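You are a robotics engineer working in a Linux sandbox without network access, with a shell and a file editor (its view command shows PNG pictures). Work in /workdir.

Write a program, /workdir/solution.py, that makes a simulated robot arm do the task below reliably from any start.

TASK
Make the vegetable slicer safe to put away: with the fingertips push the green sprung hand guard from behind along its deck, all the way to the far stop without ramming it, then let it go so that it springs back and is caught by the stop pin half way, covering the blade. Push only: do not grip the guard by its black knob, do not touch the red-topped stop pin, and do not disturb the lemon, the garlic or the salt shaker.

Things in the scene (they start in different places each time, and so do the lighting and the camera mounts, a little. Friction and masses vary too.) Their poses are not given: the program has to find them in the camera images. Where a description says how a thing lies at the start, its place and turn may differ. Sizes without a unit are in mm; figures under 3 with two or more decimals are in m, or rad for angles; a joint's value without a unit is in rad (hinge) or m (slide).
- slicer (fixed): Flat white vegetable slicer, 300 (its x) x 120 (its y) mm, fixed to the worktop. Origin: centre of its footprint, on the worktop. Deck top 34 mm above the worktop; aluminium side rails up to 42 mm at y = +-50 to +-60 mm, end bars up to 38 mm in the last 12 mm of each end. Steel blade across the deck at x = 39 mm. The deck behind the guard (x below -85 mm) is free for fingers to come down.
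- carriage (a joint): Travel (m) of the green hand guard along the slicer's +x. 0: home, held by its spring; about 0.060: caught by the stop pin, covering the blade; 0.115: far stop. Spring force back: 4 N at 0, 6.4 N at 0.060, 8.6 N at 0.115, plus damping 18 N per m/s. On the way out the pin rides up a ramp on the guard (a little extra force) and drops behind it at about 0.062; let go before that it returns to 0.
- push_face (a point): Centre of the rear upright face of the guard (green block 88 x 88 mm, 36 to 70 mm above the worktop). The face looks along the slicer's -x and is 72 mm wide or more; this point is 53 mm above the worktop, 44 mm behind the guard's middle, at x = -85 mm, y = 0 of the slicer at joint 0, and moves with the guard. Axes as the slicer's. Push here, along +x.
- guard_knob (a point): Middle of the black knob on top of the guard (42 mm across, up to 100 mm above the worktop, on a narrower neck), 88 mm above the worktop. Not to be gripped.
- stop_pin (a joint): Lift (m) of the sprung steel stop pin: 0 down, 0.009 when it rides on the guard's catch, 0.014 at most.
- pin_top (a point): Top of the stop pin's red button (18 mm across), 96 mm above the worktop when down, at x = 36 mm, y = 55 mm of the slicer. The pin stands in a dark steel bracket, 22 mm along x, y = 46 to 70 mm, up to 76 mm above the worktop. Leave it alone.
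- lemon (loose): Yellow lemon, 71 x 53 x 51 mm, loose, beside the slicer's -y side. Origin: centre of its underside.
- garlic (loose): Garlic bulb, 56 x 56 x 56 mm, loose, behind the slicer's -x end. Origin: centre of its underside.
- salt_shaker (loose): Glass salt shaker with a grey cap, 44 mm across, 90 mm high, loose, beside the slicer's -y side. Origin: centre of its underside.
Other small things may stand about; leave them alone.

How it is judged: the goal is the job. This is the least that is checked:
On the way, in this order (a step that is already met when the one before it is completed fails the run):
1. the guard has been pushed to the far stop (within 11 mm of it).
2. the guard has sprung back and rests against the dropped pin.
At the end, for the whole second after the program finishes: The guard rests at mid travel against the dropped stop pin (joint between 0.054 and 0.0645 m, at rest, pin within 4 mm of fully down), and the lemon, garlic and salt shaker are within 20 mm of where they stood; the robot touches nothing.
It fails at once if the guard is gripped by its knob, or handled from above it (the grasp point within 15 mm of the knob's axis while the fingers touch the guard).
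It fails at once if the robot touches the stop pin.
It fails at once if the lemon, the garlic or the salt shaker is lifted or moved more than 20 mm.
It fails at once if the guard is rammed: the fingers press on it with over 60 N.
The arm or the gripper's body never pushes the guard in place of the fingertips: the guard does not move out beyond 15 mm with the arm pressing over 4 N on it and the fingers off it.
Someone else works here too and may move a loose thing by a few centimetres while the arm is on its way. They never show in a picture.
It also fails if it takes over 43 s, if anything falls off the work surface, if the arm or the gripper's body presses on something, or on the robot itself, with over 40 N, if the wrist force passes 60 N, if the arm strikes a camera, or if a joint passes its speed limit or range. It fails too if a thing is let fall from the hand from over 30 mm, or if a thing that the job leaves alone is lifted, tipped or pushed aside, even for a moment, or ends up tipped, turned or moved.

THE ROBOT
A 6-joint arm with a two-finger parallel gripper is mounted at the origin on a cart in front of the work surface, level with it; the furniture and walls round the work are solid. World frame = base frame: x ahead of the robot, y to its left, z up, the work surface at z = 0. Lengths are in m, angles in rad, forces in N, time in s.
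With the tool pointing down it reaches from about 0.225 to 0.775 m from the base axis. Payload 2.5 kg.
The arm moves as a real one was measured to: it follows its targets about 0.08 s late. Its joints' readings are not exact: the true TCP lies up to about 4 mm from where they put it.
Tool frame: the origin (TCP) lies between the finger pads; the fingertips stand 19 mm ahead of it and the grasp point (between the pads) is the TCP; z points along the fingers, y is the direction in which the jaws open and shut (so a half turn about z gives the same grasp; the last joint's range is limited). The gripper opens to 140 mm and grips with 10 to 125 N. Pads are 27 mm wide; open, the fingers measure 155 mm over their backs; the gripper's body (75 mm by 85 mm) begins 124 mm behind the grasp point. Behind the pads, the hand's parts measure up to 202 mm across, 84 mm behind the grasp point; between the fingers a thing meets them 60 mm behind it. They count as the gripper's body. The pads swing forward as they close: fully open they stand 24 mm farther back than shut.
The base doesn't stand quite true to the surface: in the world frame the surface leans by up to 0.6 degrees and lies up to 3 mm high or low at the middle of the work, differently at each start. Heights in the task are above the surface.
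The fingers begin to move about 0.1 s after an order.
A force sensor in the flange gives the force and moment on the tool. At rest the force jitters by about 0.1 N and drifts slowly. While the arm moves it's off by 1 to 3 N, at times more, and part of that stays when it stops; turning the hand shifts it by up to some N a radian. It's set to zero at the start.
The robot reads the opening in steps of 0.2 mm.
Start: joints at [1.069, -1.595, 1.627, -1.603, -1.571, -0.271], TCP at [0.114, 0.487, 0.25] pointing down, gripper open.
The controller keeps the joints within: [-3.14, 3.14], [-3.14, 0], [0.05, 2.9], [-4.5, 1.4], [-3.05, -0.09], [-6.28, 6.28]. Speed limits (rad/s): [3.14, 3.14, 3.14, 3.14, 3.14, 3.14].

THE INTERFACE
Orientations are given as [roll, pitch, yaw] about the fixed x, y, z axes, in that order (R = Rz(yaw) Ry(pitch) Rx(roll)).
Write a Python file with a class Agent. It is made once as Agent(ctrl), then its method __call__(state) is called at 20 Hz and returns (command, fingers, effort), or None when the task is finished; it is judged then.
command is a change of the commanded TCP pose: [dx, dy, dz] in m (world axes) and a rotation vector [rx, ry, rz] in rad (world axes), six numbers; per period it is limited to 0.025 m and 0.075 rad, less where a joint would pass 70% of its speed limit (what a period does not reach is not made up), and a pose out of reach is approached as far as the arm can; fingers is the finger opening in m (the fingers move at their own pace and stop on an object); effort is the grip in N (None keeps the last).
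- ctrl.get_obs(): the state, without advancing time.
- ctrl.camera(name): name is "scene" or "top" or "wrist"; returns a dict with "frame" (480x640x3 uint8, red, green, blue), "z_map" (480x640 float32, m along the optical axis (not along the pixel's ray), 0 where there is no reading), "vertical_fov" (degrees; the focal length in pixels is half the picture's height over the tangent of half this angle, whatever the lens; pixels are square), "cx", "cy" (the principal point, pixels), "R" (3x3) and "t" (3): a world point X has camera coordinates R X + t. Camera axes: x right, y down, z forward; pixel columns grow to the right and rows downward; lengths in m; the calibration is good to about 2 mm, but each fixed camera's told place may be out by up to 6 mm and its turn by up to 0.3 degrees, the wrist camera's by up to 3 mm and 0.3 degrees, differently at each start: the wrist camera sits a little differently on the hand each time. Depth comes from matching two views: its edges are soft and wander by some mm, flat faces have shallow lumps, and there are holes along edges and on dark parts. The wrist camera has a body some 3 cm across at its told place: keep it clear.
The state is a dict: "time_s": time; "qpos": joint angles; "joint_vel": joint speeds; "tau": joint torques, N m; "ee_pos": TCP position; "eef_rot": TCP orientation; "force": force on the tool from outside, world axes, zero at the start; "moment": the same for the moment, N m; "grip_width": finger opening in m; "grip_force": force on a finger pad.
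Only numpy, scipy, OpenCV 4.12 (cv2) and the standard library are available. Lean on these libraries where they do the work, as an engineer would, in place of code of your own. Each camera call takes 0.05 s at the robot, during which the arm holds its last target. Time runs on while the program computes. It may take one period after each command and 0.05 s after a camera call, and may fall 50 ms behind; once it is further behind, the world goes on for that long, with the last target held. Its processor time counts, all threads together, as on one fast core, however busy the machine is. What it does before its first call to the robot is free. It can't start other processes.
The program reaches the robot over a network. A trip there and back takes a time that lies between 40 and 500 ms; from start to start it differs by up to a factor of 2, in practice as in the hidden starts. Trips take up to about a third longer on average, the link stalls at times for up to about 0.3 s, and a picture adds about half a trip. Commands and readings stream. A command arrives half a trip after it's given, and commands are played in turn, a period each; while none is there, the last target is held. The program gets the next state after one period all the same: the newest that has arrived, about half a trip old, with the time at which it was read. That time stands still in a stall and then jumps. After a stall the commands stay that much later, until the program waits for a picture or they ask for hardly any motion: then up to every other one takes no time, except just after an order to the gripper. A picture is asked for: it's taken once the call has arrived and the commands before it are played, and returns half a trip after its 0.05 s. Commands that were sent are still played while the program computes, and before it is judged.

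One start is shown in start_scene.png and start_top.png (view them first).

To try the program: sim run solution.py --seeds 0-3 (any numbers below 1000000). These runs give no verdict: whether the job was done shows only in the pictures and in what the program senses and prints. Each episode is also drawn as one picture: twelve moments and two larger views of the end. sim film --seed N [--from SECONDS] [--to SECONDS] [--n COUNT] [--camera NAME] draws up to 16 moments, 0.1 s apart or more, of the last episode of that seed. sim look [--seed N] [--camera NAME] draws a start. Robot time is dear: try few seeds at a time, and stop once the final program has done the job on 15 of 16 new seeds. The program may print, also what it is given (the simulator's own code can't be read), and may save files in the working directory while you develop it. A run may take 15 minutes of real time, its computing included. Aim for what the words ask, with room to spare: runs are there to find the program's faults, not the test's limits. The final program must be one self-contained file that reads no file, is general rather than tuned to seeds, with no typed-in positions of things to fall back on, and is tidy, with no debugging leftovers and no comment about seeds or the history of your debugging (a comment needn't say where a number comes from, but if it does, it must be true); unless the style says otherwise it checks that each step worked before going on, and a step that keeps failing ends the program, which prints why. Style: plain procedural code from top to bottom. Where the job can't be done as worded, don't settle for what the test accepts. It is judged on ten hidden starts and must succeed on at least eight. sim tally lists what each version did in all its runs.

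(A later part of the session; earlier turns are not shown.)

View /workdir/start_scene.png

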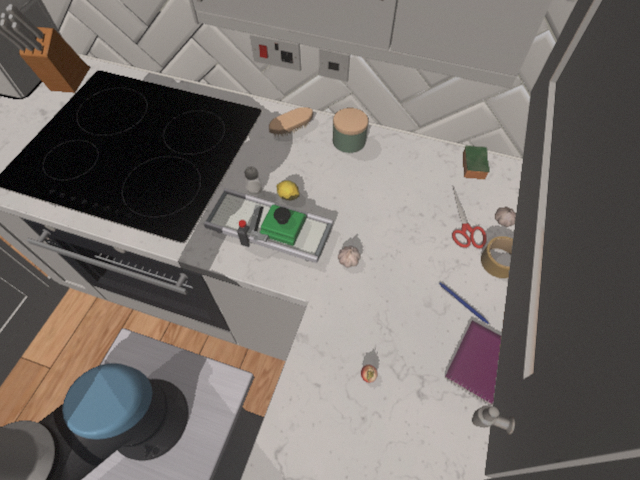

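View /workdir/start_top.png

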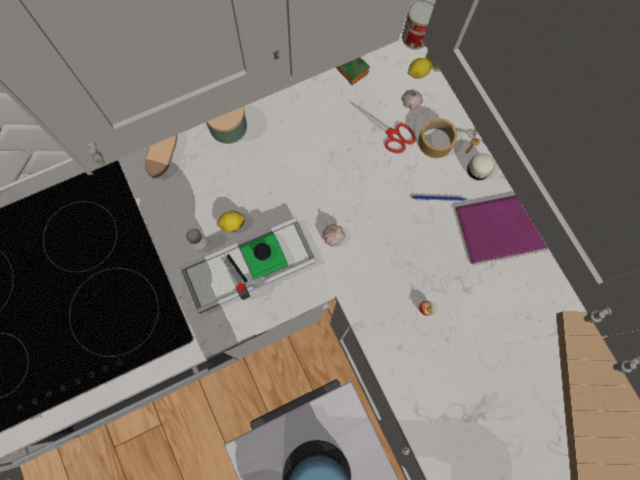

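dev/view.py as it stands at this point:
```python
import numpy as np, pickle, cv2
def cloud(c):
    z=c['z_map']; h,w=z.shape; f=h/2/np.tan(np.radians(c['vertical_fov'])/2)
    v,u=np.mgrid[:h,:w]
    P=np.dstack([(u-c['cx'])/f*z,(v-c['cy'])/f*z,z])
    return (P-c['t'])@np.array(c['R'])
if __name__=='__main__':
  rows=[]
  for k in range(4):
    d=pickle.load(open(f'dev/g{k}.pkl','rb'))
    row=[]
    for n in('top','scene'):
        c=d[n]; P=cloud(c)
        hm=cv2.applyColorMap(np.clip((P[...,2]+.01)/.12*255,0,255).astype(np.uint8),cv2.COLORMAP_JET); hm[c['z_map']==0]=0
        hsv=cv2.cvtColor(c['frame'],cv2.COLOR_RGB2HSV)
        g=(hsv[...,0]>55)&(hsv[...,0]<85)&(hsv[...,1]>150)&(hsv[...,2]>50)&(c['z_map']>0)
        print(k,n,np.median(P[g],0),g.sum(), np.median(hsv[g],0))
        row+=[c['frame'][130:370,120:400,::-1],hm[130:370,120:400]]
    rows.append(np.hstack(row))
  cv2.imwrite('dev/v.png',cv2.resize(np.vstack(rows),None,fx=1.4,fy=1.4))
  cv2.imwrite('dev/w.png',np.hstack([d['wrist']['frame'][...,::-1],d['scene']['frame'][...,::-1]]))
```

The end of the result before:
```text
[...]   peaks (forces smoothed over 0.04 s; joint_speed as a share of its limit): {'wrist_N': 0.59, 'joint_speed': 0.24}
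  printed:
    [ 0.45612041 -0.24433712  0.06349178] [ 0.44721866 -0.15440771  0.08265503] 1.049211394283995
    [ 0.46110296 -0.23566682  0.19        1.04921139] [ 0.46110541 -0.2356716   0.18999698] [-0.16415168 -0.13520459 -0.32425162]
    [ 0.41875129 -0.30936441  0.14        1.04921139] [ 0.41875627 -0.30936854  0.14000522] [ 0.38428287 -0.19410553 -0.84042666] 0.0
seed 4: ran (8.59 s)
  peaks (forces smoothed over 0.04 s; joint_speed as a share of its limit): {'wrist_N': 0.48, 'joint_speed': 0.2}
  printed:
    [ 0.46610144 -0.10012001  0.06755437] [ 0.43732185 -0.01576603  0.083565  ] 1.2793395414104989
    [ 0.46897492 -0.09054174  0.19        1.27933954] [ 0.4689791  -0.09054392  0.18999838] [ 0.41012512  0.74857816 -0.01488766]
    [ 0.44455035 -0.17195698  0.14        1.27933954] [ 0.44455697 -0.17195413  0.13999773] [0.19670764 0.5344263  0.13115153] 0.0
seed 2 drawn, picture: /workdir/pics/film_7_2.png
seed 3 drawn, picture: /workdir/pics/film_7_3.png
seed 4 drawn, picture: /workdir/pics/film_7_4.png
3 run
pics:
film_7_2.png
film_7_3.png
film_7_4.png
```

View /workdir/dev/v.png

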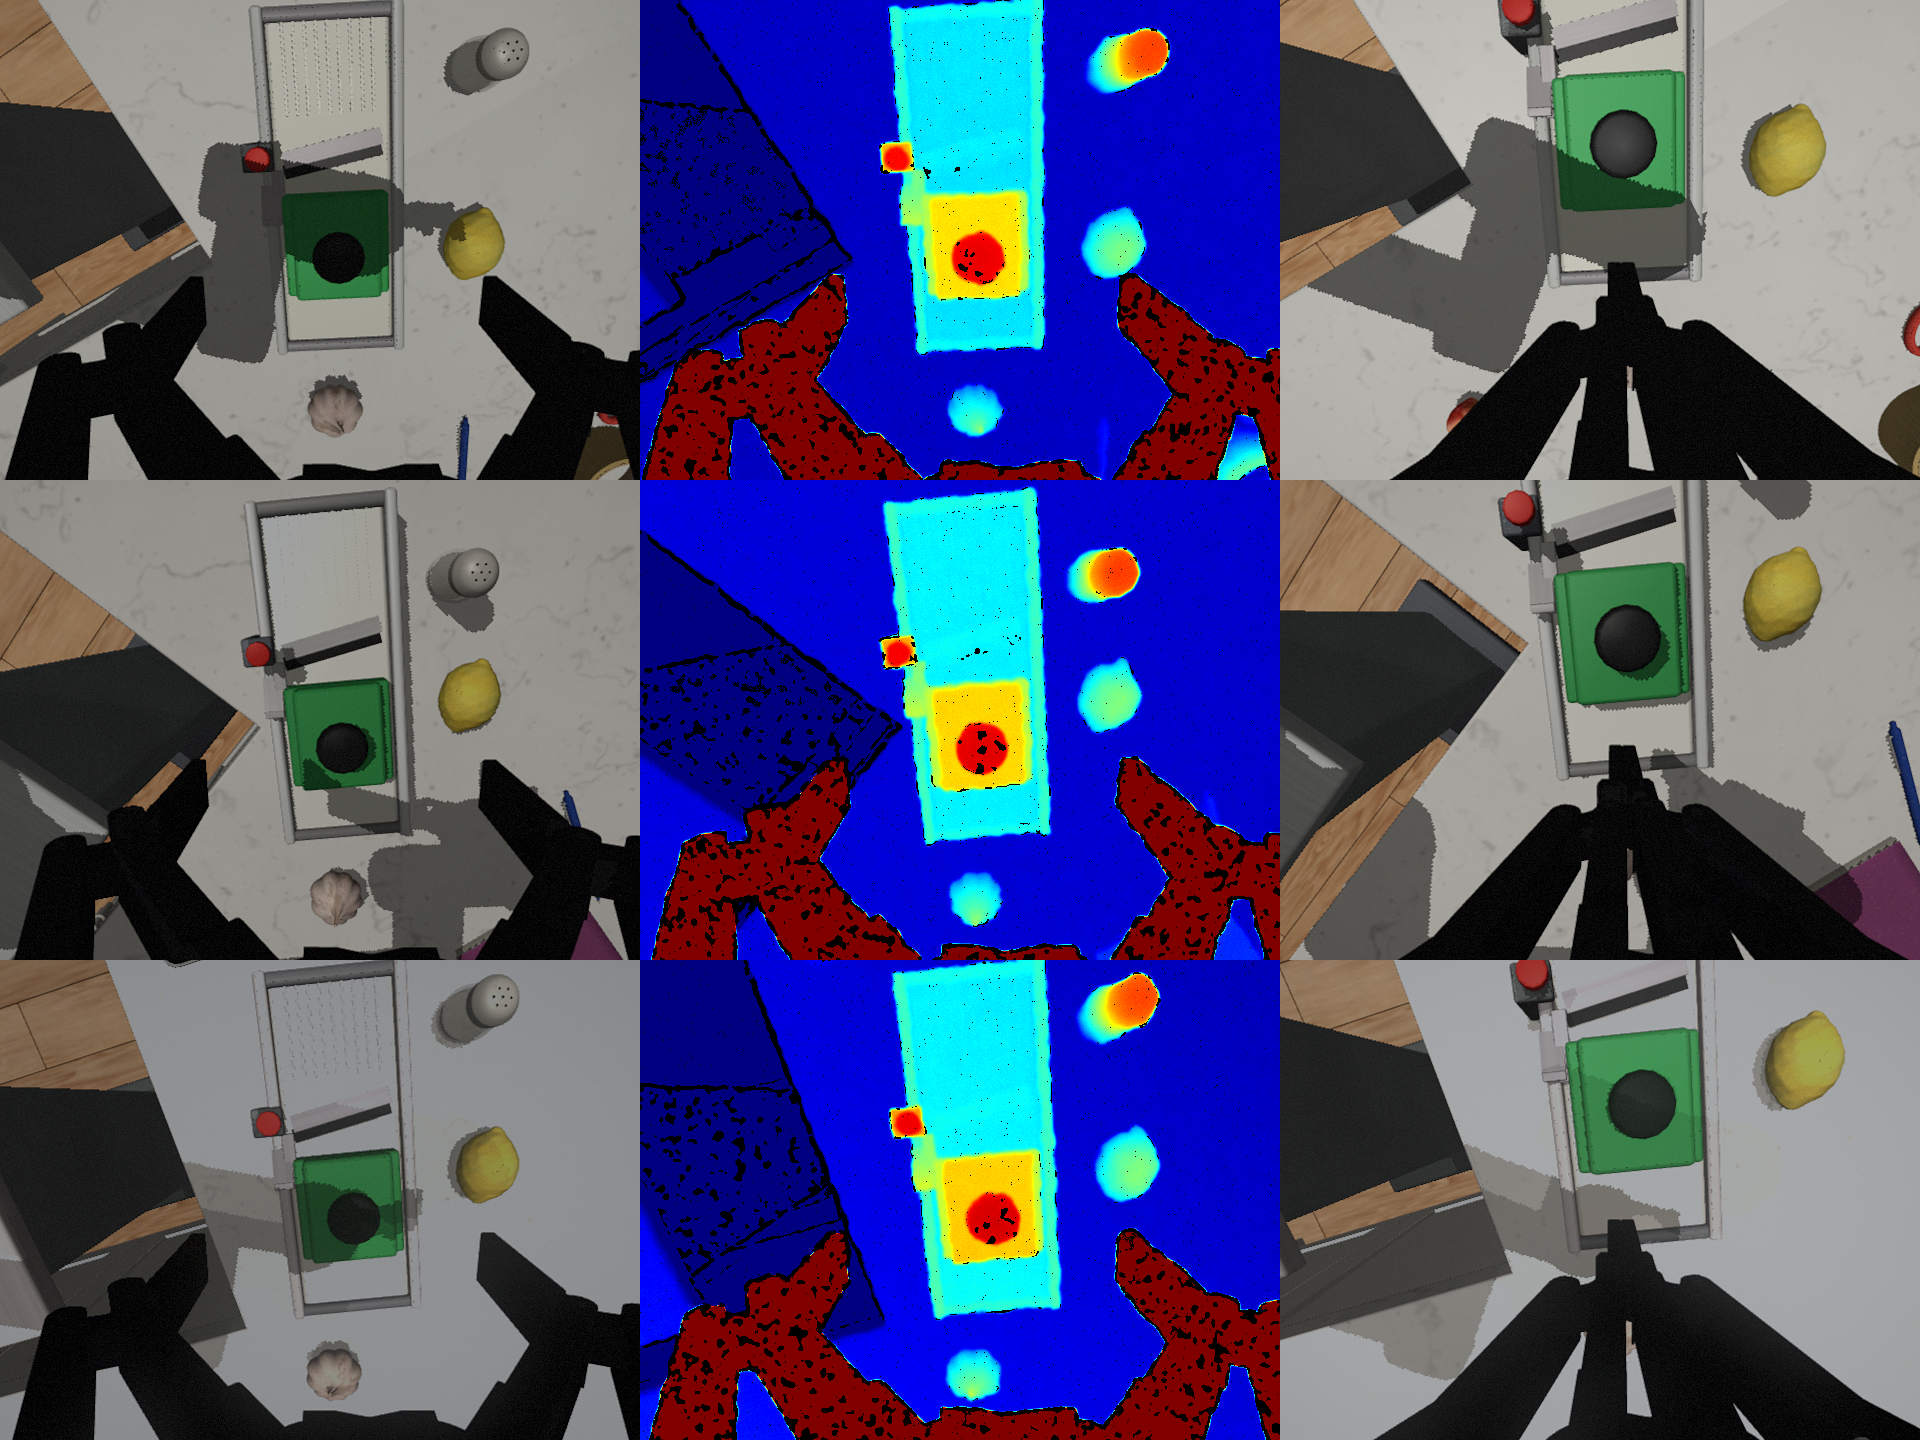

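```bash
cd /workdir; cat > solution.py <<'E'
"""Push the slicer's hand guard to its far stop and let it spring back onto the stop pin.

The top camera finds the slicer and the wrist camera measures it. The shut fingers come down
behind the guard, push it out until the far stop is felt, and draw back so that the spring
brings the guard onto the pin. A last picture checks the result.

A pose is [x, y, z, yaw] with the tool pointing down. A frame is (origin, axes in columns).
Steps that move the arm are generators that yield one command per period.
"""
from types import SimpleNamespace

import cv2
import numpy as np
from scipy import ndimage, optimize

PERIOD = 0.05
OPEN, SHUT, GRIP_EFFORT = 0.14, 0.0, 60.0
TIP_AHEAD, PAD_HALF_WIDTH = 0.019, 0.0135

# The slicer, in its own frame (m).
SLICER_SIZE = np.array([0.300, 0.120])
RIM_Z, GUARD_TOP_Z = 0.040, 0.070
GUARD_SIZE, FACE_X = 0.088, -0.085
PIN_TOP = np.array([0.036, 0.055, 0.096])
FULL_TRAVEL, CAUGHT_TRAVEL = 0.115, (0.054, 0.0645)

# Where the TCP goes, in the slicer's frame (m).
LOOK_X, LOOK_Z = -0.025, 0.190
LAND_X = FACE_X - PAD_HALF_WIDTH - 0.013
HOVER_Z = 0.140
PUSH_Z = 0.046 + TIP_AHEAD


class Failed(Exception):
    """A step did not work; the message says why."""


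# ---------------------------------------------------------------- seeing

def take_picture(ctrl, name):
    """A camera's picture, with a world point (NaN without depth) and colour masks per pixel."""
    cam = ctrl.camera(name)
    depth = np.where(cam["z_map"] > 0, cam["z_map"], np.nan)
    focal = depth.shape[0] / 2 / np.tan(np.radians(cam["vertical_fov"]) / 2)
    lens = np.array([[focal, 0, cam["cx"]], [0, focal, cam["cy"]], [0, 0, 1]])
    rot, shift = np.array(cam["R"]), np.array(cam["t"])
    row, col = np.indices(depth.shape)
    local = np.dstack([(col - cam["cx"]) / focal * depth, (row - cam["cy"]) / focal * depth, depth])
    hsv = cv2.cvtColor(cam["frame"], cv2.COLOR_RGB2HSV)
    hue, vivid = hsv[..., 0], (hsv[..., 1] > 90) & (hsv[..., 2] > 25) & (depth > 0)
    return SimpleNamespace(points=(local - shift) @ rot, lens=lens, rot=rot, shift=shift,
                           green=vivid & (hue > 52) & (hue < 84),
                           red=vivid & ((hue < 8) | (hue > 172)))


def in_frame(frame, points):
    origin, axes = frame
    return (points - origin) @ axes


def green_blocks(picture):
    """Middles of the green things that are about as wide and as high as the guard."""
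    raised = picture.green & (abs(picture.points[..., 2] - GUARD_TOP_Z) < 0.030)
    joined = cv2.morphologyEx(raised.astype(np.uint8), cv2.MORPH_CLOSE, np.ones((5, 5), np.uint8))
    count, labels, stats, _ = cv2.connectedComponentsWithStats(joined)
    for label in range(1, count):
        if stats[label, cv2.CC_STAT_AREA] > 200:
            points = picture.points[raised & (labels == label)]
            middle, size, _ = cv2.minAreaRect(points[:, :2].astype(np.float32))
            if np.all(abs(np.array(size) - GUARD_SIZE) < 0.030):
                yield np.array(middle)


def worktop_frame(picture, near):
    """A frame that lies on the worktop at the place `near`, z along the worktop's normal."""
    points = picture.points[::4, ::4].reshape(-1, 3) - [*near, 0]
    points = points[(np.hypot(points[:, 0], points[:, 1]) < 0.25) & (abs(points[:, 2]) < 0.020)]
    if len(points) < 300:
        raise Failed("too little of the worktop is in view")
    terms = np.c_[points[:, :2], np.ones(len(points))]
    slope_x, slope_y, height = optimize.least_squares(
        lambda plane: terms @ plane - points[:, 2], [0, 0, np.median(points[:, 2])],
        jac=lambda plane: terms, loss="soft_l1", f_scale=0.001).x
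    up = np.array([-slope_x, -slope_y, 1]) / np.linalg.norm([slope_x, slope_y, 1])
    ahead = np.array([1, 0, slope_x]) / np.hypot(1, slope_x)
    return np.array([*near, height]), np.column_stack([ahead, np.cross(up, ahead), up])


def slicer_outline(picture, worktop):
    """Middle and long direction, in the worktop frame, of the slab that lies at its origin."""
    cell, half = 0.001, 250
    origin, axes = worktop
    height = in_frame(worktop, picture.points)[..., 2]
    raised = ((height > RIM_Z / 2) & (height < 0.125)).astype(np.uint8)
    raised = cv2.morphologyEx(raised, cv2.MORPH_CLOSE, np.ones((3, 3), np.uint8))

    # Redraw the raised pixels as a plan at the height of the rim.
    corner = origin + axes @ [-half * cell, -half * cell, RIM_Z]
    to_pixel = picture.lens @ np.column_stack(
        [picture.rot @ axes[:, :2] * cell, picture.rot @ corner + picture.shift])
    plan = cv2.warpPerspective(raised, to_pixel, (2 * half, 2 * half),
                               flags=cv2.WARP_INVERSE_MAP | cv2.INTER_NEAREST)

    # Keep only what is nearly as wide as the slicer: the bracket and any neighbours drop out.
    core = ndimage.distance_transform_edt(ndimage.binary_fill_holes(plan)) > 0.045 / cell
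    labels, _ = ndimage.label(core)
    if not core[half, half]:
        raise Failed("the green block stands on no slicer")
    cells = np.argwhere(labels == labels[half, half])[:, ::-1].astype(np.float32)
    box = (cv2.boxPoints(cv2.minAreaRect(cells)) - half) * cell
    short, long = sorted([box[1] - box[0], box[2] - box[1]], key=np.linalg.norm)
    size = np.linalg.norm([long, short], axis=1) + 2 * 0.045
    if np.any(abs(size - SLICER_SIZE) > 0.025):
        raise Failed(f"the slab under the green block measures {np.round(size * 1000)} mm")
    return box.mean(axis=0), long / np.linalg.norm(long)


def find_pin(picture, slicer):
    """Middle of the top of the red button, in the slicer's frame."""
    points = in_frame(slicer, picture.points[picture.red])
    points = points[np.linalg.norm(points - PIN_TOP, axis=1) < 0.035]
    if len(points) < 10:
        raise Failed("the stop pin is not where it belongs on the slicer")
    return np.median(points[points[:, 2] >= np.median(points[:, 2])], axis=0)


def find_slicer(picture):
    """The slicer's frame. Its +x points from the guard's home towards the blade."""
    why = Failed("no green guard is in view")
    for guard in green_blocks(picture):
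        try:
            origin, axes = worktop = worktop_frame(picture, guard)
            middle, along = slicer_outline(picture, worktop)
            ahead = axes[:, :2] @ along * np.sign(along @ middle)
            slicer = (origin + axes[:, :2] @ middle,
                      np.column_stack([ahead, np.cross(axes[:, 2], ahead), axes[:, 2]]))
            find_pin(picture, slicer)
            return slicer
        except Failed as error:
            why = error
    raise why


def guard_travel(picture, slicer):
    """How far the guard stands from home, by the two ends of its top."""
    x, y, z = in_frame(slicer, picture.points[picture.green]).T
    top = (abs(x) < SLICER_SIZE[0] / 2) & (abs(y) < 0.032) & (abs(z - GUARD_TOP_Z) < 0.008)
    if top.sum() < 300:
        raise Failed("the guard's top is not in view")
    rear, front = np.percentile(x[top], [1, 99])
    if abs(front - rear - GUARD_SIZE) > 0.012:
        raise Failed("the guard's top is partly hidden")
    return (rear + front - GUARD_SIZE) / 2 - FACE_X
E
cat > dev/t1.py <<'E'
import sys,pickle,time; sys.path.insert(0,'/workdir')
from solution import *
np.set_printoptions(precision=4,suppress=True)
class C:
    def __init__(s,d): s.d=d
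    def camera(s,n): return s.d[n]
for f,ns in [(f'g{k}',('top','scene')) for k in range(4)]+[(f'p{k}',('top','w1')) for k in range(3)]:
    d=pickle.load(open(f'/workdir/dev/{f}.pkl','rb'))
    for n in ns:
        t=time.process_time()
        try:
            p=take_picture(C(d),n); s=find_slicer(p)
            print(f,n,s[0],'yaw',np.degrees(np.arctan2(s[1][1,0],s[1][0,0])).round(2),s[1][:,2],'pin',find_pin(p,s),round(time.process_time()-t,2))
            if n=='w1':
                print('   travel',guard_travel(p,s))
                p=take_picture(C(d),'w2'); print('   travel',guard_travel(p,s))
                q=p.points.reshape(-1,3)-d['s2']['ee_pos']; y=d['s2']['eef_rot'][2]; q=q@np.array([[np.cos(y),-np.sin(y),0],[np.sin(y),np.cos(y),0],[0,0,1]])
                m=(abs(q[:,0])<.02)&(abs(q[:,1])<.02)&(q[:,2]>-.03)&(q[:,2]<0); print('   tip',np.percentile(q[m],[2,50,98],axis=0).T.tolist())
        except Failed as e: print(f,n,e)
E
python dev/t1.py
```

```text
g0 top [ 0.4302 -0.2378 -0.0053] yaw 43.15 [-0.0046 -0.0084  1.    ] pin [0.0325 0.0532 0.0882] 0.21
g0 scene [ 0.4166 -0.2349 -0.0001] yaw 45.49 [-0.0008 -0.0119  0.9999] pin [0.0382 0.0528 0.093 ] 0.14
g1 top [ 0.4797 -0.2121 -0.0045] yaw 63.44 [-0.0123  0.0011  0.9999] pin [0.0349 0.0549 0.092 ] 0.12
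g1 scene [ 0.4775 -0.2083  0.001 ] yaw 63.97 [-0.0116  0.0018  0.9999] pin [0.0395 0.0518 0.0906] 0.09
g2 top [ 0.466  -0.2328  0.003 ] yaw 60.83 [ 0.0013 -0.0062  1.    ] pin [0.0372 0.052  0.0894] 0.09
g2 scene [ 0.4598 -0.2336  0.0027] yaw 59.68 [ 0.0005 -0.0087  1.    ] pin [0.039  0.0543 0.0926] 0.08
g3 top [ 0.5006 -0.0618 -0.0023] yaw 103.57 [ 0.0091 -0.0042  0.9999] pin [0.0348 0.0558 0.0889] 0.08
g3 scene [ 0.5087 -0.0716 -0.0013] yaw 103.39 [ 0.005  -0.0049  1.    ] pin [0.0372 0.0502 0.0905] 0.08
p0 top [ 0.4786 -0.2099 -0.0047] yaw 63.08 [-0.0118  0.0007  0.9999] pin [0.0357 0.0542 0.0915] 0.08
p0 w1 [ 0.4755 -0.2063 -0.0017] yaw 62.94 [-0.0015 -0.0001  1.    ] pin [0.0361 0.053  0.0961] 0.09
   travel 0.0004457174554701321
   travel 0.0004438893363959695
   tip [[-0.012765387940572583, 0.013854684669648993, 0.015186180121921931], [-0.017701281789939786, 0.0008471611041324865, 0.014721435172043114], [-0.027626121142911256, -0.00893758166078909, -0.0006603820822137899]]
p1 top [ 0.4293 -0.2347 -0.005 ] yaw 43.39 [-0.0041 -0.0085  1.    ] pin [0.0334 0.053  0.0881] 0.27
p1 w1 [ 0.4205 -0.2393  0.0001] yaw 43.96 [ 0.0029 -0.0031  1.    ] pin [0.0354 0.0534 0.0956] 0.21
   travel -0.00011174101873182019
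   travel -0.00039529837067613094
   tip [[-0.0059763453172658266, 0.01244641191239288, 0.013306111585912281], [-0.009448545565357952, 0.0005450818420538982, 0.008486713715578298], [-0.027953744963192063, -0.007724774140558832, -0.00042441795161575284]]
p2 top [ 0.4814 -0.062  -0.0014] yaw 80.68 [0.0064 0.002  1.    ] pin [0.0389 0.0547 0.0881] 0.37
p2 w1 [ 0.4843 -0.0621  0.0008] yaw 78.7 [0.0122 0.0068 0.9999] pin [0.0351 0.0531 0.0958] 0.14
   travel 4.71387727375705e-06
   travel 0.00010339093988391557
   tip [[-0.0046685347123779555, 0.014760771117017535, 0.01566077994288414], [-0.010314980503466948, 0.0005940365327388213, 0.00839772418406046], [-0.027162234532976712, -0.007436585311308613, -0.00048214844303738575]]
```

```bash
cd /workdir; cat >> solution.py <<'E'


# ---------------------------------------------------------------- moving

def pose_on(slicer, x, z):
    """The pose over the slicer's centre line, with the pads' edges facing along the deck."""
    origin, axes = slicer
    return np.r_[origin + axes @ [x, 0, z], np.arctan2(axes[1, 0], axes[0, 0])]


def wrapped(angle):
    return (angle + np.pi) % (2 * np.pi) - np.pi


def command(arm, pose):
    """The command that takes the commanded pose to `pose`."""
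    step, turn = pose[:3] - arm.target[:3], wrapped(pose[3] - arm.target[3])
    arm.target = np.array(pose)
    return [*step, 0.0, 0.0, turn], arm.fingers, GRIP_EFFORT


def eased(seconds):
    """Shares of a move, one per period, that start and end at rest."""
    steps = max(int(np.ceil(seconds / PERIOD)), 4)
    return (1 - np.cos(np.pi * np.arange(1, steps + 1) / steps)) / 2


def swing(arm, goal):
    """Go round the base to `goal`, keeping the height until the last part of the way."""
    start = arm.target
    radius, bearing = np.array([(np.hypot(p[0], p[1]), np.arctan2(p[1], p[0])) for p in (start, goal)]).T
    sweep = bearing[1] - bearing[0]
    turn = wrapped(goal[3] - start[3])
    for share in eased(0.5 + max(abs(sweep), abs(turn)) / 0.7):
        r, angle = radius[0] + share * (radius[1] - radius[0]), bearing[0] + share * sweep
        yield command(arm, np.array([r * np.cos(angle), r * np.sin(angle),
                                     start[2] + share ** 3 * (goal[2] - start[2]), start[3] + share * turn]))


def glide(arm, goal, speed):
    """Go straight to `goal` at the mean speed `speed`."""
    start = arm.target
    way = np.r_[goal[:3] - start[:3], wrapped(goal[3] - start[3])]
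    for share in eased(np.linalg.norm(way[:3]) / speed):
        yield command(arm, start + share * way)


def settle(arm):
    """Hold until the readings show the arm at rest on its target."""
    for _ in range(50):
        yield command(arm, arm.target)
        miss = np.linalg.norm(arm.state["ee_pos"] - arm.target[:3])
        if miss < 0.001 and np.max(np.abs(arm.state["joint_vel"])) < 0.015:
            return
    raise Failed(f"the arm does not settle; it is {miss * 1000:.0f} mm from its target")
E
cat > dev/tail.py <<'E'

import pickle, os
def job(ctrl, arm):
    s=find_slicer(take_picture(ctrl,'top'))
    yield from swing(arm,pose_on(s,LOOK_X,LOOK_Z)); yield from settle(arm)
    s=find_slicer(take_picture(ctrl,'wrist')); arm.slicer=s
    arm.fingers=SHUT
    yield from glide(arm,pose_on(s,LAND_X,HOVER_Z),.08); yield from settle(arm)
    while arm.state['grip_width']>.002: yield command(arm,arm.target)
    yield from glide(arm,pose_on(s,LAND_X,PUSH_Z+.005),.05); yield from settle(arm)
    arm.pics=[ctrl.camera('wrist')]
    yield from glide(arm,pose_on(s,-.0985+.106,PUSH_Z+.005),.03); yield from settle(arm)
    f0=-arm.state['force']@s[1][:,0]
    for i in range(300):
        x=in_frame(s,arm.state['ee_pos'])[0]; xt=in_frame(s,arm.target[:3])[0]
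        if -arm.state['force']@s[1][:,0]>f0+10: break
        yield command(arm,pose_on(s,max(xt,min(xt+.0002,x+.0007)),PUSH_Z+.005))
    for i in range(15): yield command(arm,arm.target)
    arm.pics.append(ctrl.camera('wrist'))
    yield from glide(arm,pose_on(s,-.06,PUSH_Z+.005),.06); yield from settle(arm)
    yield from glide(arm,pose_on(s,-.06,LOOK_Z),.1)
    yield from glide(arm,pose_on(s,LOOK_X,LOOK_Z),.1); yield from settle(arm)
    p=take_picture(ctrl,'wrist'); print(guard_travel(p,s),find_pin(p,s))
class Agent:
    def __init__(self,ctrl):
        st=ctrl.get_obs()
        self.arm=SimpleNamespace(state=st,target=np.r_[st['ee_pos'],st['eef_rot'][2]],fingers=OPEN,log=[])
        self.g=job(ctrl,self.arm)
    def __call__(self,st):
        self.arm.state=st; self.arm.log.append((st,self.arm.target.copy()))
        r=next(self.g,None)
        if r is None: pickle.dump(self.arm,open(f'/workdir/dev/L{self.arm.slicer[0][0]:.4f}.pkl','wb'))
        return r
E
cat solution.py dev/tail.py > dev/probe2.py; sim run dev/probe2.py --seeds 0-2
cat > dev/plot.py <<'E'
import numpy as np,pickle,glob,cv2,sys
np.set_printoptions(precision=2,suppress=True,linewidth=150)
for f in sorted(glob.glob('dev/L*.pkl')):
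    a=pickle.load(open(f,'rb')); o,A=a.slicer; print(f)
    for i,(st,t) in enumerate(a.log):
        p=(st['ee_pos']-o)@A*1000; tt=(t[:3]-o)@A*1000
        if p[2]<100 and (i%3==0): print(f"{st['time_s']:.2f}",p,tt[0].round(2),st['force']@A,st['grip_width'],round(st['grip_force'],1))
E
python dev/plot.py
```

```text
seed 0: stopped at 14.01 s: the program stopped with an error, or used up its computing time (14.01 s)
  peaks (forces smoothed over 0.04 s; joint_speed as a share of its limit): {'wrist_N': 10.14, 'joint_speed': 0.29}
  printed:
    Traceback (most recent call last):
      File "/workdir/dev/probe2.py", line 239, in __call__
        r=next(self.g,None)
      File "/workdir/dev/probe2.py", line 220, in job
        yield from glide(arm,pose_on(s,-.0985+.106,PUSH_Z+.005),.03); yield from settle(arm)
                                                                      ^^^^^^^^^^^^^^^^^^^^^^
      File "/workdir/dev/probe2.py", line 208, in settle
        raise Failed(f"the arm does not settle; it is {miss * 1000:.0f} mm from its target")
    program.Failed: the arm does not settle; it is 1 mm from its target
seed 1: stopped at 13.52 s: the program stopped with an error, or used up its computing time (13.52 s)
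  peaks (forces smoothed over 0.04 s; joint_speed as a share of its limit): {'wrist_N': 10.77, 'joint_speed': 0.36}
  printed:
    Traceback (most recent call last):
      File "/workdir/dev/probe2.py", line 239, in __call__
        r=next(self.g,None)
      File "/workdir/dev/probe2.py", line 220, in job
        yield from glide(arm,pose_on(s,-.0985+.106,PUSH_Z+.005),.03); yield from settle(arm)
                                                                      ^^^^^^^^^^^^^^^^^^^^^^
      File "/workdir/dev/probe2.py", line 208, in settle
        raise Failed(f"the arm does not settle; it is {miss * 1000:.0f} mm from its target")
    program.Failed: the arm does not settle; it is 1 mm from its target
seed 2: stopped at 13.92 s: the program stopped with an error, or used up its computing time (13.92 s)
  peaks (forces smoothed over 0.04 s; joint_speed as a share of its limit): {'wrist_N': 12.65, 'joint_speed': 0.29}
  printed:
    Traceback (most recent call last):
      File "/workdir/dev/probe2.py", line 239, in __call__
        r=next(self.g,None)
      File "/workdir/dev/probe2.py", line 220, in job
        yield from glide(arm,pose_on(s,-.0985+.106,PUSH_Z+.005),.03); yield from settle(arm)
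                                                                      ^^^^^^^^^^^^^^^^^^^^^^
      File "/workdir/dev/probe2.py", line 208, in settle
        raise Failed(f"the arm does not settle; it is {miss * 1000:.0f} mm from its target")
    program.Failed: the arm does not settle; it is 1 mm from its target
seed 0 drawn, picture: /workdir/pics/film_10_0.png
seed 1 drawn, picture: /workdir/pics/film_10_1.png
seed 2 drawn, picture: /workdir/pics/film_10_2.png
3 run
```

```bash
cd /workdir; sed -i 's/if miss < 0.001 and/if miss < 0.003 and/' solution.py
sed -i 's/x+.0007/x+.0035/; s/f0+10:/f0+8:/' dev/tail.py
cat solution.py dev/tail.py > dev/probe2.py; sim run dev/probe2.py --seeds 1-2; python dev/plot.py
```

```text
seed 1: ran (20.27 s)
  peaks (forces smoothed over 0.04 s; joint_speed as a share of its limit): {'wrist_N': 24.13, 'joint_speed': 0.36}
  printed:
    0.05828280864401654 [0.03517962 0.05315832 0.095825  ]
seed 2: ran (20.85 s)
  peaks (forces smoothed over 0.04 s; joint_speed as a share of its limit): {'wrist_N': 25.57, 'joint_speed': 0.29}
  printed:
    0.05875110320431156 [0.03622707 0.05256849 0.09557171]
seed 1 drawn, picture: /workdir/pics/film_12_1.png
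seed 2 drawn, picture: /workdir/pics/film_12_2.png
2 run
dev/L0.4202.pkl
6.59 [-111.49    0.01   90.68] -111.5 [-1.45 -0.26 -0.13] 0.0 0.0
6.74 [-111.49    0.03   80.97] -111.5 [-0.37 -0.9  -0.24] 0.0 0.0
6.89 [-111.49    0.03   74.  ] -111.5 [-0.75 -0.61  0.77] 0.0 0.0
7.04 [-111.48    0.07   70.43] -111.5 [-1.51 -0.28  0.15] 0.0 0.0
7.45 [-111.5   -0.    70. ] -111.32 [-1.69  0.03  0.34] 0.0 0.0
7.60 [-111.39   -0.     70.  ] -110.36 [-1.64  0.16  0.55] 0.0 0.0
7.75 [-110.79   -0.     70.  ] -108.59 [-1.75 -0.   -0.16] 0.0 0.0
7.90 [-109.38   -0.     69.99] -106.03 [-2.27  0.09 -0.2 ] 0.0 0.0
8.05 [-107.15   -0.     70.  ] -102.73 [-1.27 -0.28  0.38] 0.0 0.0
8.20 [-104.14   -0.01   70.  ] -98.73 [-1.45 -0.35  0.26] 0.0 0.0
8.35 [-100.43   -0.01   70.  ] -94.07 [-1.41 -0.16  0.13] 0.0 0.0
8.50 [-96.36  -0.01  70.03] -88.84 [-6.29 -0.72 -0.32] 0.0 2.4
8.65 [-91.67  -0.03  70.06] -83.09 [-6.86 -0.34  0.58] 0.0 2.6
8.80 [-86.18  -0.03  70.08] -76.91 [-7.07 -0.26  1.24] -0.0 2.7
8.95 [-80.2   -0.05  70.11] -70.39 [-7.17  0.96  1.05] -0.0 2.9
9.10 [-73.85  -0.06  70.14] -63.61 [-7.47  1.29  2.59] -0.0 3.0
9.25 [-67.39  -0.08  70.18] -56.67 [-8.86  1.52  2.5 ] -0.0 3.8
9.40 [-60.62  -0.1   70.21] -49.66 [-10.18   2.16   4.08] -0.0 4.4
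9.55 [-53.69  -0.12  70.24] -42.69 [-11.3    1.89   4.57] -0.0 4.6
9.70 [-46.62  -0.12  70.26] -35.85 [-11.97   1.77   5.75] -0.0 4.1
9.85 [-39.66  -0.13  70.26] -29.23 [-8.67  1.42  5.38] -0.0 3.6
10.00 [-32.86  -0.16  70.29] -22.93 [-9.51  2.58  6.54] 0.0 3.8
10.15 [-26.44  -0.18  70.32] -17.03 [-9.71  2.49  6.16] 0.0 3.9
10.29 [-20.7   -0.18  70.34] -11.61 [-9.79  2.34  6.76] 0.0 4.0
10.45 [-14.77  -0.2   70.35] -6.76 [-9.79  2.65  7.03] 0.0 4.1
10.60 [-9.7  -0.22 70.37] -2.53 [-10.24   2.83   7.69] -0.0 4.2
10.75 [-5.21 -0.23 70.39] 1.01 [-9.47  2.66  7.74] -0.0 4.2
10.90 [-1.38 -0.25 70.41] 3.82 [-10.21   2.65   8.89] -0.0 4.3
11.05 [ 1.72 -0.25 70.39] 5.86 [-10.11   2.26   7.81] -0.0 4.3
11.20 [ 4.08 -0.26 70.39] 7.09 [-9.81  2.73  8.48] -0.0 4.3
11.35 [ 5.65 -0.26 70.4 ] 7.5 [-10.25   2.54   8.44] -0.0 4.3
11.50 [ 6.4  -0.27 70.41] 7.9 [-10.68   2.51   8.48] -0.0 4.2
11.65 [ 6.67 -0.26 70.4 ] 8.5 [-10.7    2.53   8.61] -0.0 4.3
11.80 [ 7.25 -0.27 70.41] 9.1 [-10.24   2.81   8.76] -0.0 4.3
11.95 [ 7.85 -0.27 70.41] 9.7 [-10.24   2.32   9.2 ] -0.0 4.3
12.10 [ 8.45 -0.27 70.41] 10.3 [-10.03   2.23   8.59] -0.0 4.3
12.25 [ 9.05 -0.28 70.42] 10.9 [-9.92  2.29  8.59] -0.0 4.3
12.40 [ 9.64 -0.27 70.42] 11.5 [-10.08   2.32   8.86] -0.0 4.3
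12.55 [10.24 -0.28 70.42] 12.1 [-10.44   2.15   8.46] -0.0 4.3
12.70 [10.84 -0.28 70.43] 12.7 [-10.72   2.08   9.14] -0.0 4.3
12.85 [11.44 -0.28 70.42] 13.3 [-10.62   2.86   9.2 ] -0.0 4.4
13.00 [12.04 -0.28 70.43] 13.9 [-10.56   2.37   8.84] -0.0 4.4
13.15 [12.64 -0.28 70.43] 14.5 [-10.45   2.55   9.02] -0.0 4.4
13.30 [13.23 -0.29 70.45] 15.1 [-10.68   3.14   9.28] -0.0 4.4
13.45 [13.83 -0.28 70.43] 15.7 [-11.2    2.96   9.11] -0.0 4.4
13.60 [14.43 -0.29 70.45] 16.3 [-11.1    2.96   9.24] -0.0 4.4
13.75 [15.02 -0.29 70.44] 16.9 [-10.42   3.     9.1 ] -0.0 4.4
13.90 [15.62 -0.29 70.45] 17.5 [-10.1    2.59   8.98] -0.0 4.4
14.05 [16.22 -0.3  70.42] 18.1 [-10.09   2.09   7.94] -0.0 4.5
14.20 [16.81 -0.3  70.41] 18.7 [-10.38   2.16   7.98] -0.0 4.5
14.35 [17.41 -0.3  70.42] 19.3 [-10.37   2.47   8.08] -0.0 4.5
14.50 [17.84 -0.3  70.42] 19.9 [-12.75   2.65   8.75] -0.0 5.6
14.65 [17.99 -0.33 70.45] 20.5 [-16.1    3.23  10.03] -0.0 7.5
14.80 [18.13 -0.34 70.46] 20.9 [-19.93   4.23  10.65] -0.0 9.3
14.95 [18.27 -0.35 70.48] 20.9 [-22.9    4.94  11.76] -0.0 10.9
15.10 [18.27 -0.36 70.49] 20.9 [-23.14   5.16  11.85] -0.0 11.0
15.25 [18.27 -0.36 70.48] 20.9 [-23.06   4.81  11.5 ] -0.0 10.9
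15.40 [18.27 -0.35 70.48] 20.9 [-23.09   5.05  11.89] -0.0 10.9
15.81 [18.27 -0.36 70.48] 20.63 [-22.96   4.74  11.44] -0.0 10.9
15.96 [18.18 -0.38 70.49] 16.6 [-22.17   4.83  11.71] -0.0 10.6
16.11 [17.38 -0.31 70.42] 8.21 [-9.01  2.71  7.76] 0.0 3.9
16.26 [11.14 -0.29 70.38] -3.53 [-7.94  1.53  6.16] 0.0 3.5
16.40 [ 1.43 -0.26 70.34] -17.2 [-6.83  0.64  5.29] 0.0 3.1
16.56 [-12.17  -0.23  70.28] -31.15 [-6.86  0.62  4.49] 0.0 2.7
16.71 [-26.09  -0.19  70.21] -43.71 [-6.66  0.45  2.35] 0.0 2.4
16.86 [-39.11  -0.13  70.13] -53.35 [-1.   -0.3   0.07] 0.0 0.0
17.01 [-49.7   -0.02  70.01] -58.91 [-0.6  -0.75 -0.67] 0.0 0.0
17.16 [-57.02  -0.01  70.  ] -60.0 [-1.94  0.33  0.07] 0.0 0.0
17.31 [-59.86  -0.    70.  ] -60.0 [-1.17 -0.19 -0.25] 0.0 0.0
17.46 [-60.01  -0.    70.  ] -60.0 [-1.12 -0.2  -0.27] 0.0 0.0
17.61 [-59.99   0.14  71.85] -60.0 [-1.15 -0.57 -0.16] 0.0 0.0
17.76 [-59.98   0.14  81.48] -60.0 [-1.73 -0.26 -1.27] 0.0 0.0
17.91 [-60.     0.06  98.54] -60.0 [-1.97 -0.43  0.04] 0.0 0.0
dev/L0.5000.pkl
6.05 [-111.5    -0.01   96.22] -111.5 [ 1.24 -2.71  0.83] 0.0 0.0
6.20 [-111.48    0.02   85.55] -111.5 [ 2.74 -1.58  0.38] 0.0 0.0
6.35 [-111.47    0.03   77.06] -111.5 [ 1.72 -1.49 -0.57] 0.0 0.0
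6.50 [-111.46    0.04   71.72] -111.5 [ 1.31 -2.65 -0.2 ] 0.0 0.0
6.65 [-111.46    0.04   69.99] -111.5 [ 2.   -2.79  0.18] 0.0 0.0
7.10 [-111.5     0.01   70.  ] -111.09 [ 1.84 -2.84  0.25] 0.0 0.0
7.25 [-111.34   -0.03   70.01] -109.86 [ 1.91 -2.56  0.32] 0.0 0.0
7.40 [-110.57    0.     69.99] -107.82 [ 1.49 -2.68  0.39] 0.0 0.0
7.55 [-108.96    0.01   69.99] -105.01 [ 1.61 -1.92  0.27] 0.0 0.0
7.69 [-106.7     0.01   69.99] -101.47 [ 1.31 -2.29  0.03] 0.0 0.0
7.85 [-103.38    0.     69.99] -97.24 [ 2.   -2.12  0.33] 0.0 0.0
8.00 [-99.51   0.    70.  ] -92.39 [ 1.39 -2.5   0.75] 0.0 0.0
8.15 [-95.57   0.03  70.07] -86.97 [-3.48 -3.47 -2.1 ] 0.0 2.5
8.30 [-90.5    0.02  70.08] -81.07 [-3.55 -2.69 -2.02] 0.0 2.6
8.45 [-84.88   0.02  70.09] -74.77 [-3.78 -3.52 -3.21] 0.0 2.8
8.60 [-78.83   0.02  70.12] -68.15 [-3.37 -2.87 -2.9 ] 0.0 2.9
8.74 [-72.78   0.01  70.13] -61.31 [-4.76 -3.32 -2.92] 0.0 3.1
8.90 [-65.96   0.01  70.17] -54.34 [-6.65 -2.99 -3.89] 0.0 4.4
9.05 [-59.13   0.01  70.19] -47.33 [-7.62 -4.28 -4.03] -0.0 4.4
9.20 [-52.2    0.01  70.2 ] -40.39 [-7.61 -3.87 -3.39] 0.0 4.8
9.35 [-45.17  -0.    70.21] -33.61 [-8.72 -2.71 -2.69] -0.0 4.1
9.50 [-38.12  -0.01  70.21] -27.09 [-6.01 -3.25 -2.35] 0.0 3.7
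9.64 [-31.87  -0.02  70.24] -20.91 [-6.31 -2.91 -1.97] 0.0 3.9
9.80 [-25.18  -0.03  70.25] -15.16 [-6.66 -2.14 -0.99] 0.0 4.0
9.95 [-19.23  -0.04  70.27] -9.93 [-6.65 -2.56 -2.31] 0.0 4.1
10.10 [-13.75  -0.04  70.28] -5.27 [-6.83 -3.41 -1.74] 0.0 4.2
10.25 [-8.8  -0.05 70.29] -1.27 [-7.08 -3.13 -1.53] 0.0 4.2
10.40 [-4.47 -0.06 70.3 ] 2.03 [-6.96 -3.24 -1.37] 0.0 4.3
10.55 [-0.81 -0.06 70.31] 4.59 [-6.9  -3.15 -1.44] 0.0 4.3
10.70 [ 1.99 -0.07 70.32] 6.36 [-7.06 -2.97 -1.09] 0.0 4.3
10.85 [ 4.2  -0.07 70.32] 7.32 [-6.61 -3.11 -0.86] 0.0 4.3
11.00 [ 5.64 -0.07 70.33] 7.5 [-7.26 -3.17 -1.16] 0.0 4.3
11.15 [ 6.25 -0.07 70.32] 8.1 [-6.79 -3.31 -1.52] 0.0 4.3
11.30 [ 6.56 -0.07 70.32] 8.7 [-6.99 -3.13 -1.37] 0.0 4.3
11.45 [ 7.15 -0.08 70.33] 9.3 [-7.29 -3.38 -1.11] 0.0 4.3
11.60 [ 7.74 -0.08 70.33] 9.9 [-7.01 -3.24 -1.  ] 0.0 4.3
11.75 [ 8.34 -0.08 70.33] 10.5 [-7.13 -3.36 -1.16] 0.0 4.3
11.90 [ 8.93 -0.08 70.34] 11.1 [-7.29 -2.98 -1.05] 0.0 4.3
12.05 [ 9.53 -0.08 70.34] 11.7 [-7.78 -2.94 -1.04] 0.0 4.3
12.20 [10.14 -0.08 70.33] 12.3 [-7.38 -3.09 -1.23] 0.0 4.4
12.35 [10.72 -0.08 70.33] 12.9 [-7.87 -3.01 -0.78] 0.0 4.4
12.49 [11.29 -0.08 70.34] 13.5 [-7.43 -2.72 -0.21] 0.0 4.4
12.65 [11.92 -0.08 70.35] 14.1 [-7.01 -2.76  0.03] 0.0 4.4
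12.80 [12.51 -0.08 70.34] 14.7 [-7.12 -2.63 -0.18] 0.0 4.4
12.95 [13.11 -0.08 70.35] 15.3 [-6.96 -2.61  0.09] 0.0 4.4
13.09 [13.67 -0.09 70.35] 15.9 [-7.02 -2.99 -0.57] 0.0 4.4
13.24 [14.27 -0.08 70.35] 16.5 [-7.51 -2.67 -0.23] 0.0 4.4
13.40 [14.9  -0.09 70.35] 17.1 [-7.55 -2.74 -0.12] 0.0 4.5
13.55 [15.49 -0.08 70.35] 17.7 [-7.22 -3.06 -0.21] 0.0 4.5
13.70 [16.1  -0.09 70.35] 18.3 [-7.3  -2.85 -0.69] 0.0 4.5
13.84 [16.55 -0.08 70.37] 18.9 [-8.94 -3.22 -1.79] 0.0 5.3
14.00 [16.71 -0.07 70.43] 19.5 [-12.59  -3.83  -3.22] 0.0 7.2
14.15 [16.86 -0.06 70.47] 20.1 [-16.17  -4.29  -4.94] 0.0 9.0
14.30 [17.02 -0.05 70.52] 20.1 [-19.63  -4.63  -6.47] -0.0 10.7
14.45 [17.09 -0.04 70.54] 20.1 [-21.01  -4.32  -7.16] -0.0 11.5
14.60 [17.07 -0.03 70.53] 20.1 [-20.98  -4.67  -7.26] -0.0 11.4
14.75 [17.08 -0.03 70.53] 20.1 [-21.17  -4.72  -7.25] -0.0 11.4
14.90 [17.08 -0.03 70.53] 20.1 [-20.74  -4.7   -7.31] -0.0 11.4
15.34 [17.08 -0.04 70.54] 17.68 [-20.93  -4.87  -7.46] -0.0 11.4
15.50 [16.74 -0.02 70.47] 10.73 [-14.9   -4.13  -5.01] -0.0 8.3
15.64 [13.97 -0.07 70.33] 0.07 [-5.36 -1.77 -0.69] 0.0 3.7
15.80 [ 4.96 -0.06 70.3 ] -13.0 [-4.3  -2.41 -1.  ] 0.0 3.3
15.95 [-6.19 -0.02 70.26] -26.9 [-4.17 -2.11 -0.06] 0.0 2.9
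16.10 [-19.62   0.    70.17] -39.98 [-3.88 -1.58 -0.76] -0.0 2.6
16.25 [-33.23   0.03  70.12] -50.63 [-2.3  -2.15 -1.81] -0.0 2.4
16.40 [-44.82   0.02  70.01] -57.58 [ 1.74 -2.07  0.06] -0.0 0.0
16.55 [-53.95   0.02  69.99] -60.0 [ 2.06 -1.89 -0.07] -0.0 0.0
16.70 [-59.05   0.01  69.99] -60.0 [ 1.82 -1.63  0.38] -0.0 0.0
16.85 [-60.01   0.02  69.98] -60.0 [ 2.02 -1.74  0.34] -0.0 0.0
17.00 [-59.95   0.06  70.21] -60.0 [ 2.   -1.87  0.17] -0.0 0.0
17.14 [-59.88   0.11  75.07] -60.0 [ 2.36 -1.98 -0.58] -0.0 0.0
17.30 [-59.92   0.08  89.2 ] -60.0 [ 1.22 -2.33 -1.01] -0.0 0.0
```

View /workdir/pics/film_12_2.png

```bash
cd /workdir; cat > dev/v3.py <<'E'
from view import *
import glob
rows=[]
for f in sorted(glob.glob('dev/L*.pkl')):
    a=pickle.load(open(f,'rb')); o,A=a.slicer
    c=a.pics[0]; Q=((cloud(c)-o)@A)[c['z_map']>0]*1000
    im=np.full((480,640,3),255,np.uint8); m=(abs(Q[:,1])<6)
    for x,y,z in Q[m]: cv2.circle(im,(int((x+160)*4),int(480-(z-10)*4)),0,(0,0,0))
    cv2.drawMarker(im,(int((-111.5+160)*4),480-60*4),(0,0,255)); cv2.line(im,(0,480-41*4),(300,480-41*4),(255,0,0))
    rows.append(np.hstack([a.pics[0]['frame'][...,::-1],a.pics[1]['frame'][...,::-1],im]))
cv2.imwrite('dev/v.png',np.vstack(rows))
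E
python dev/v3.py
```

View /workdir/dev/v.png

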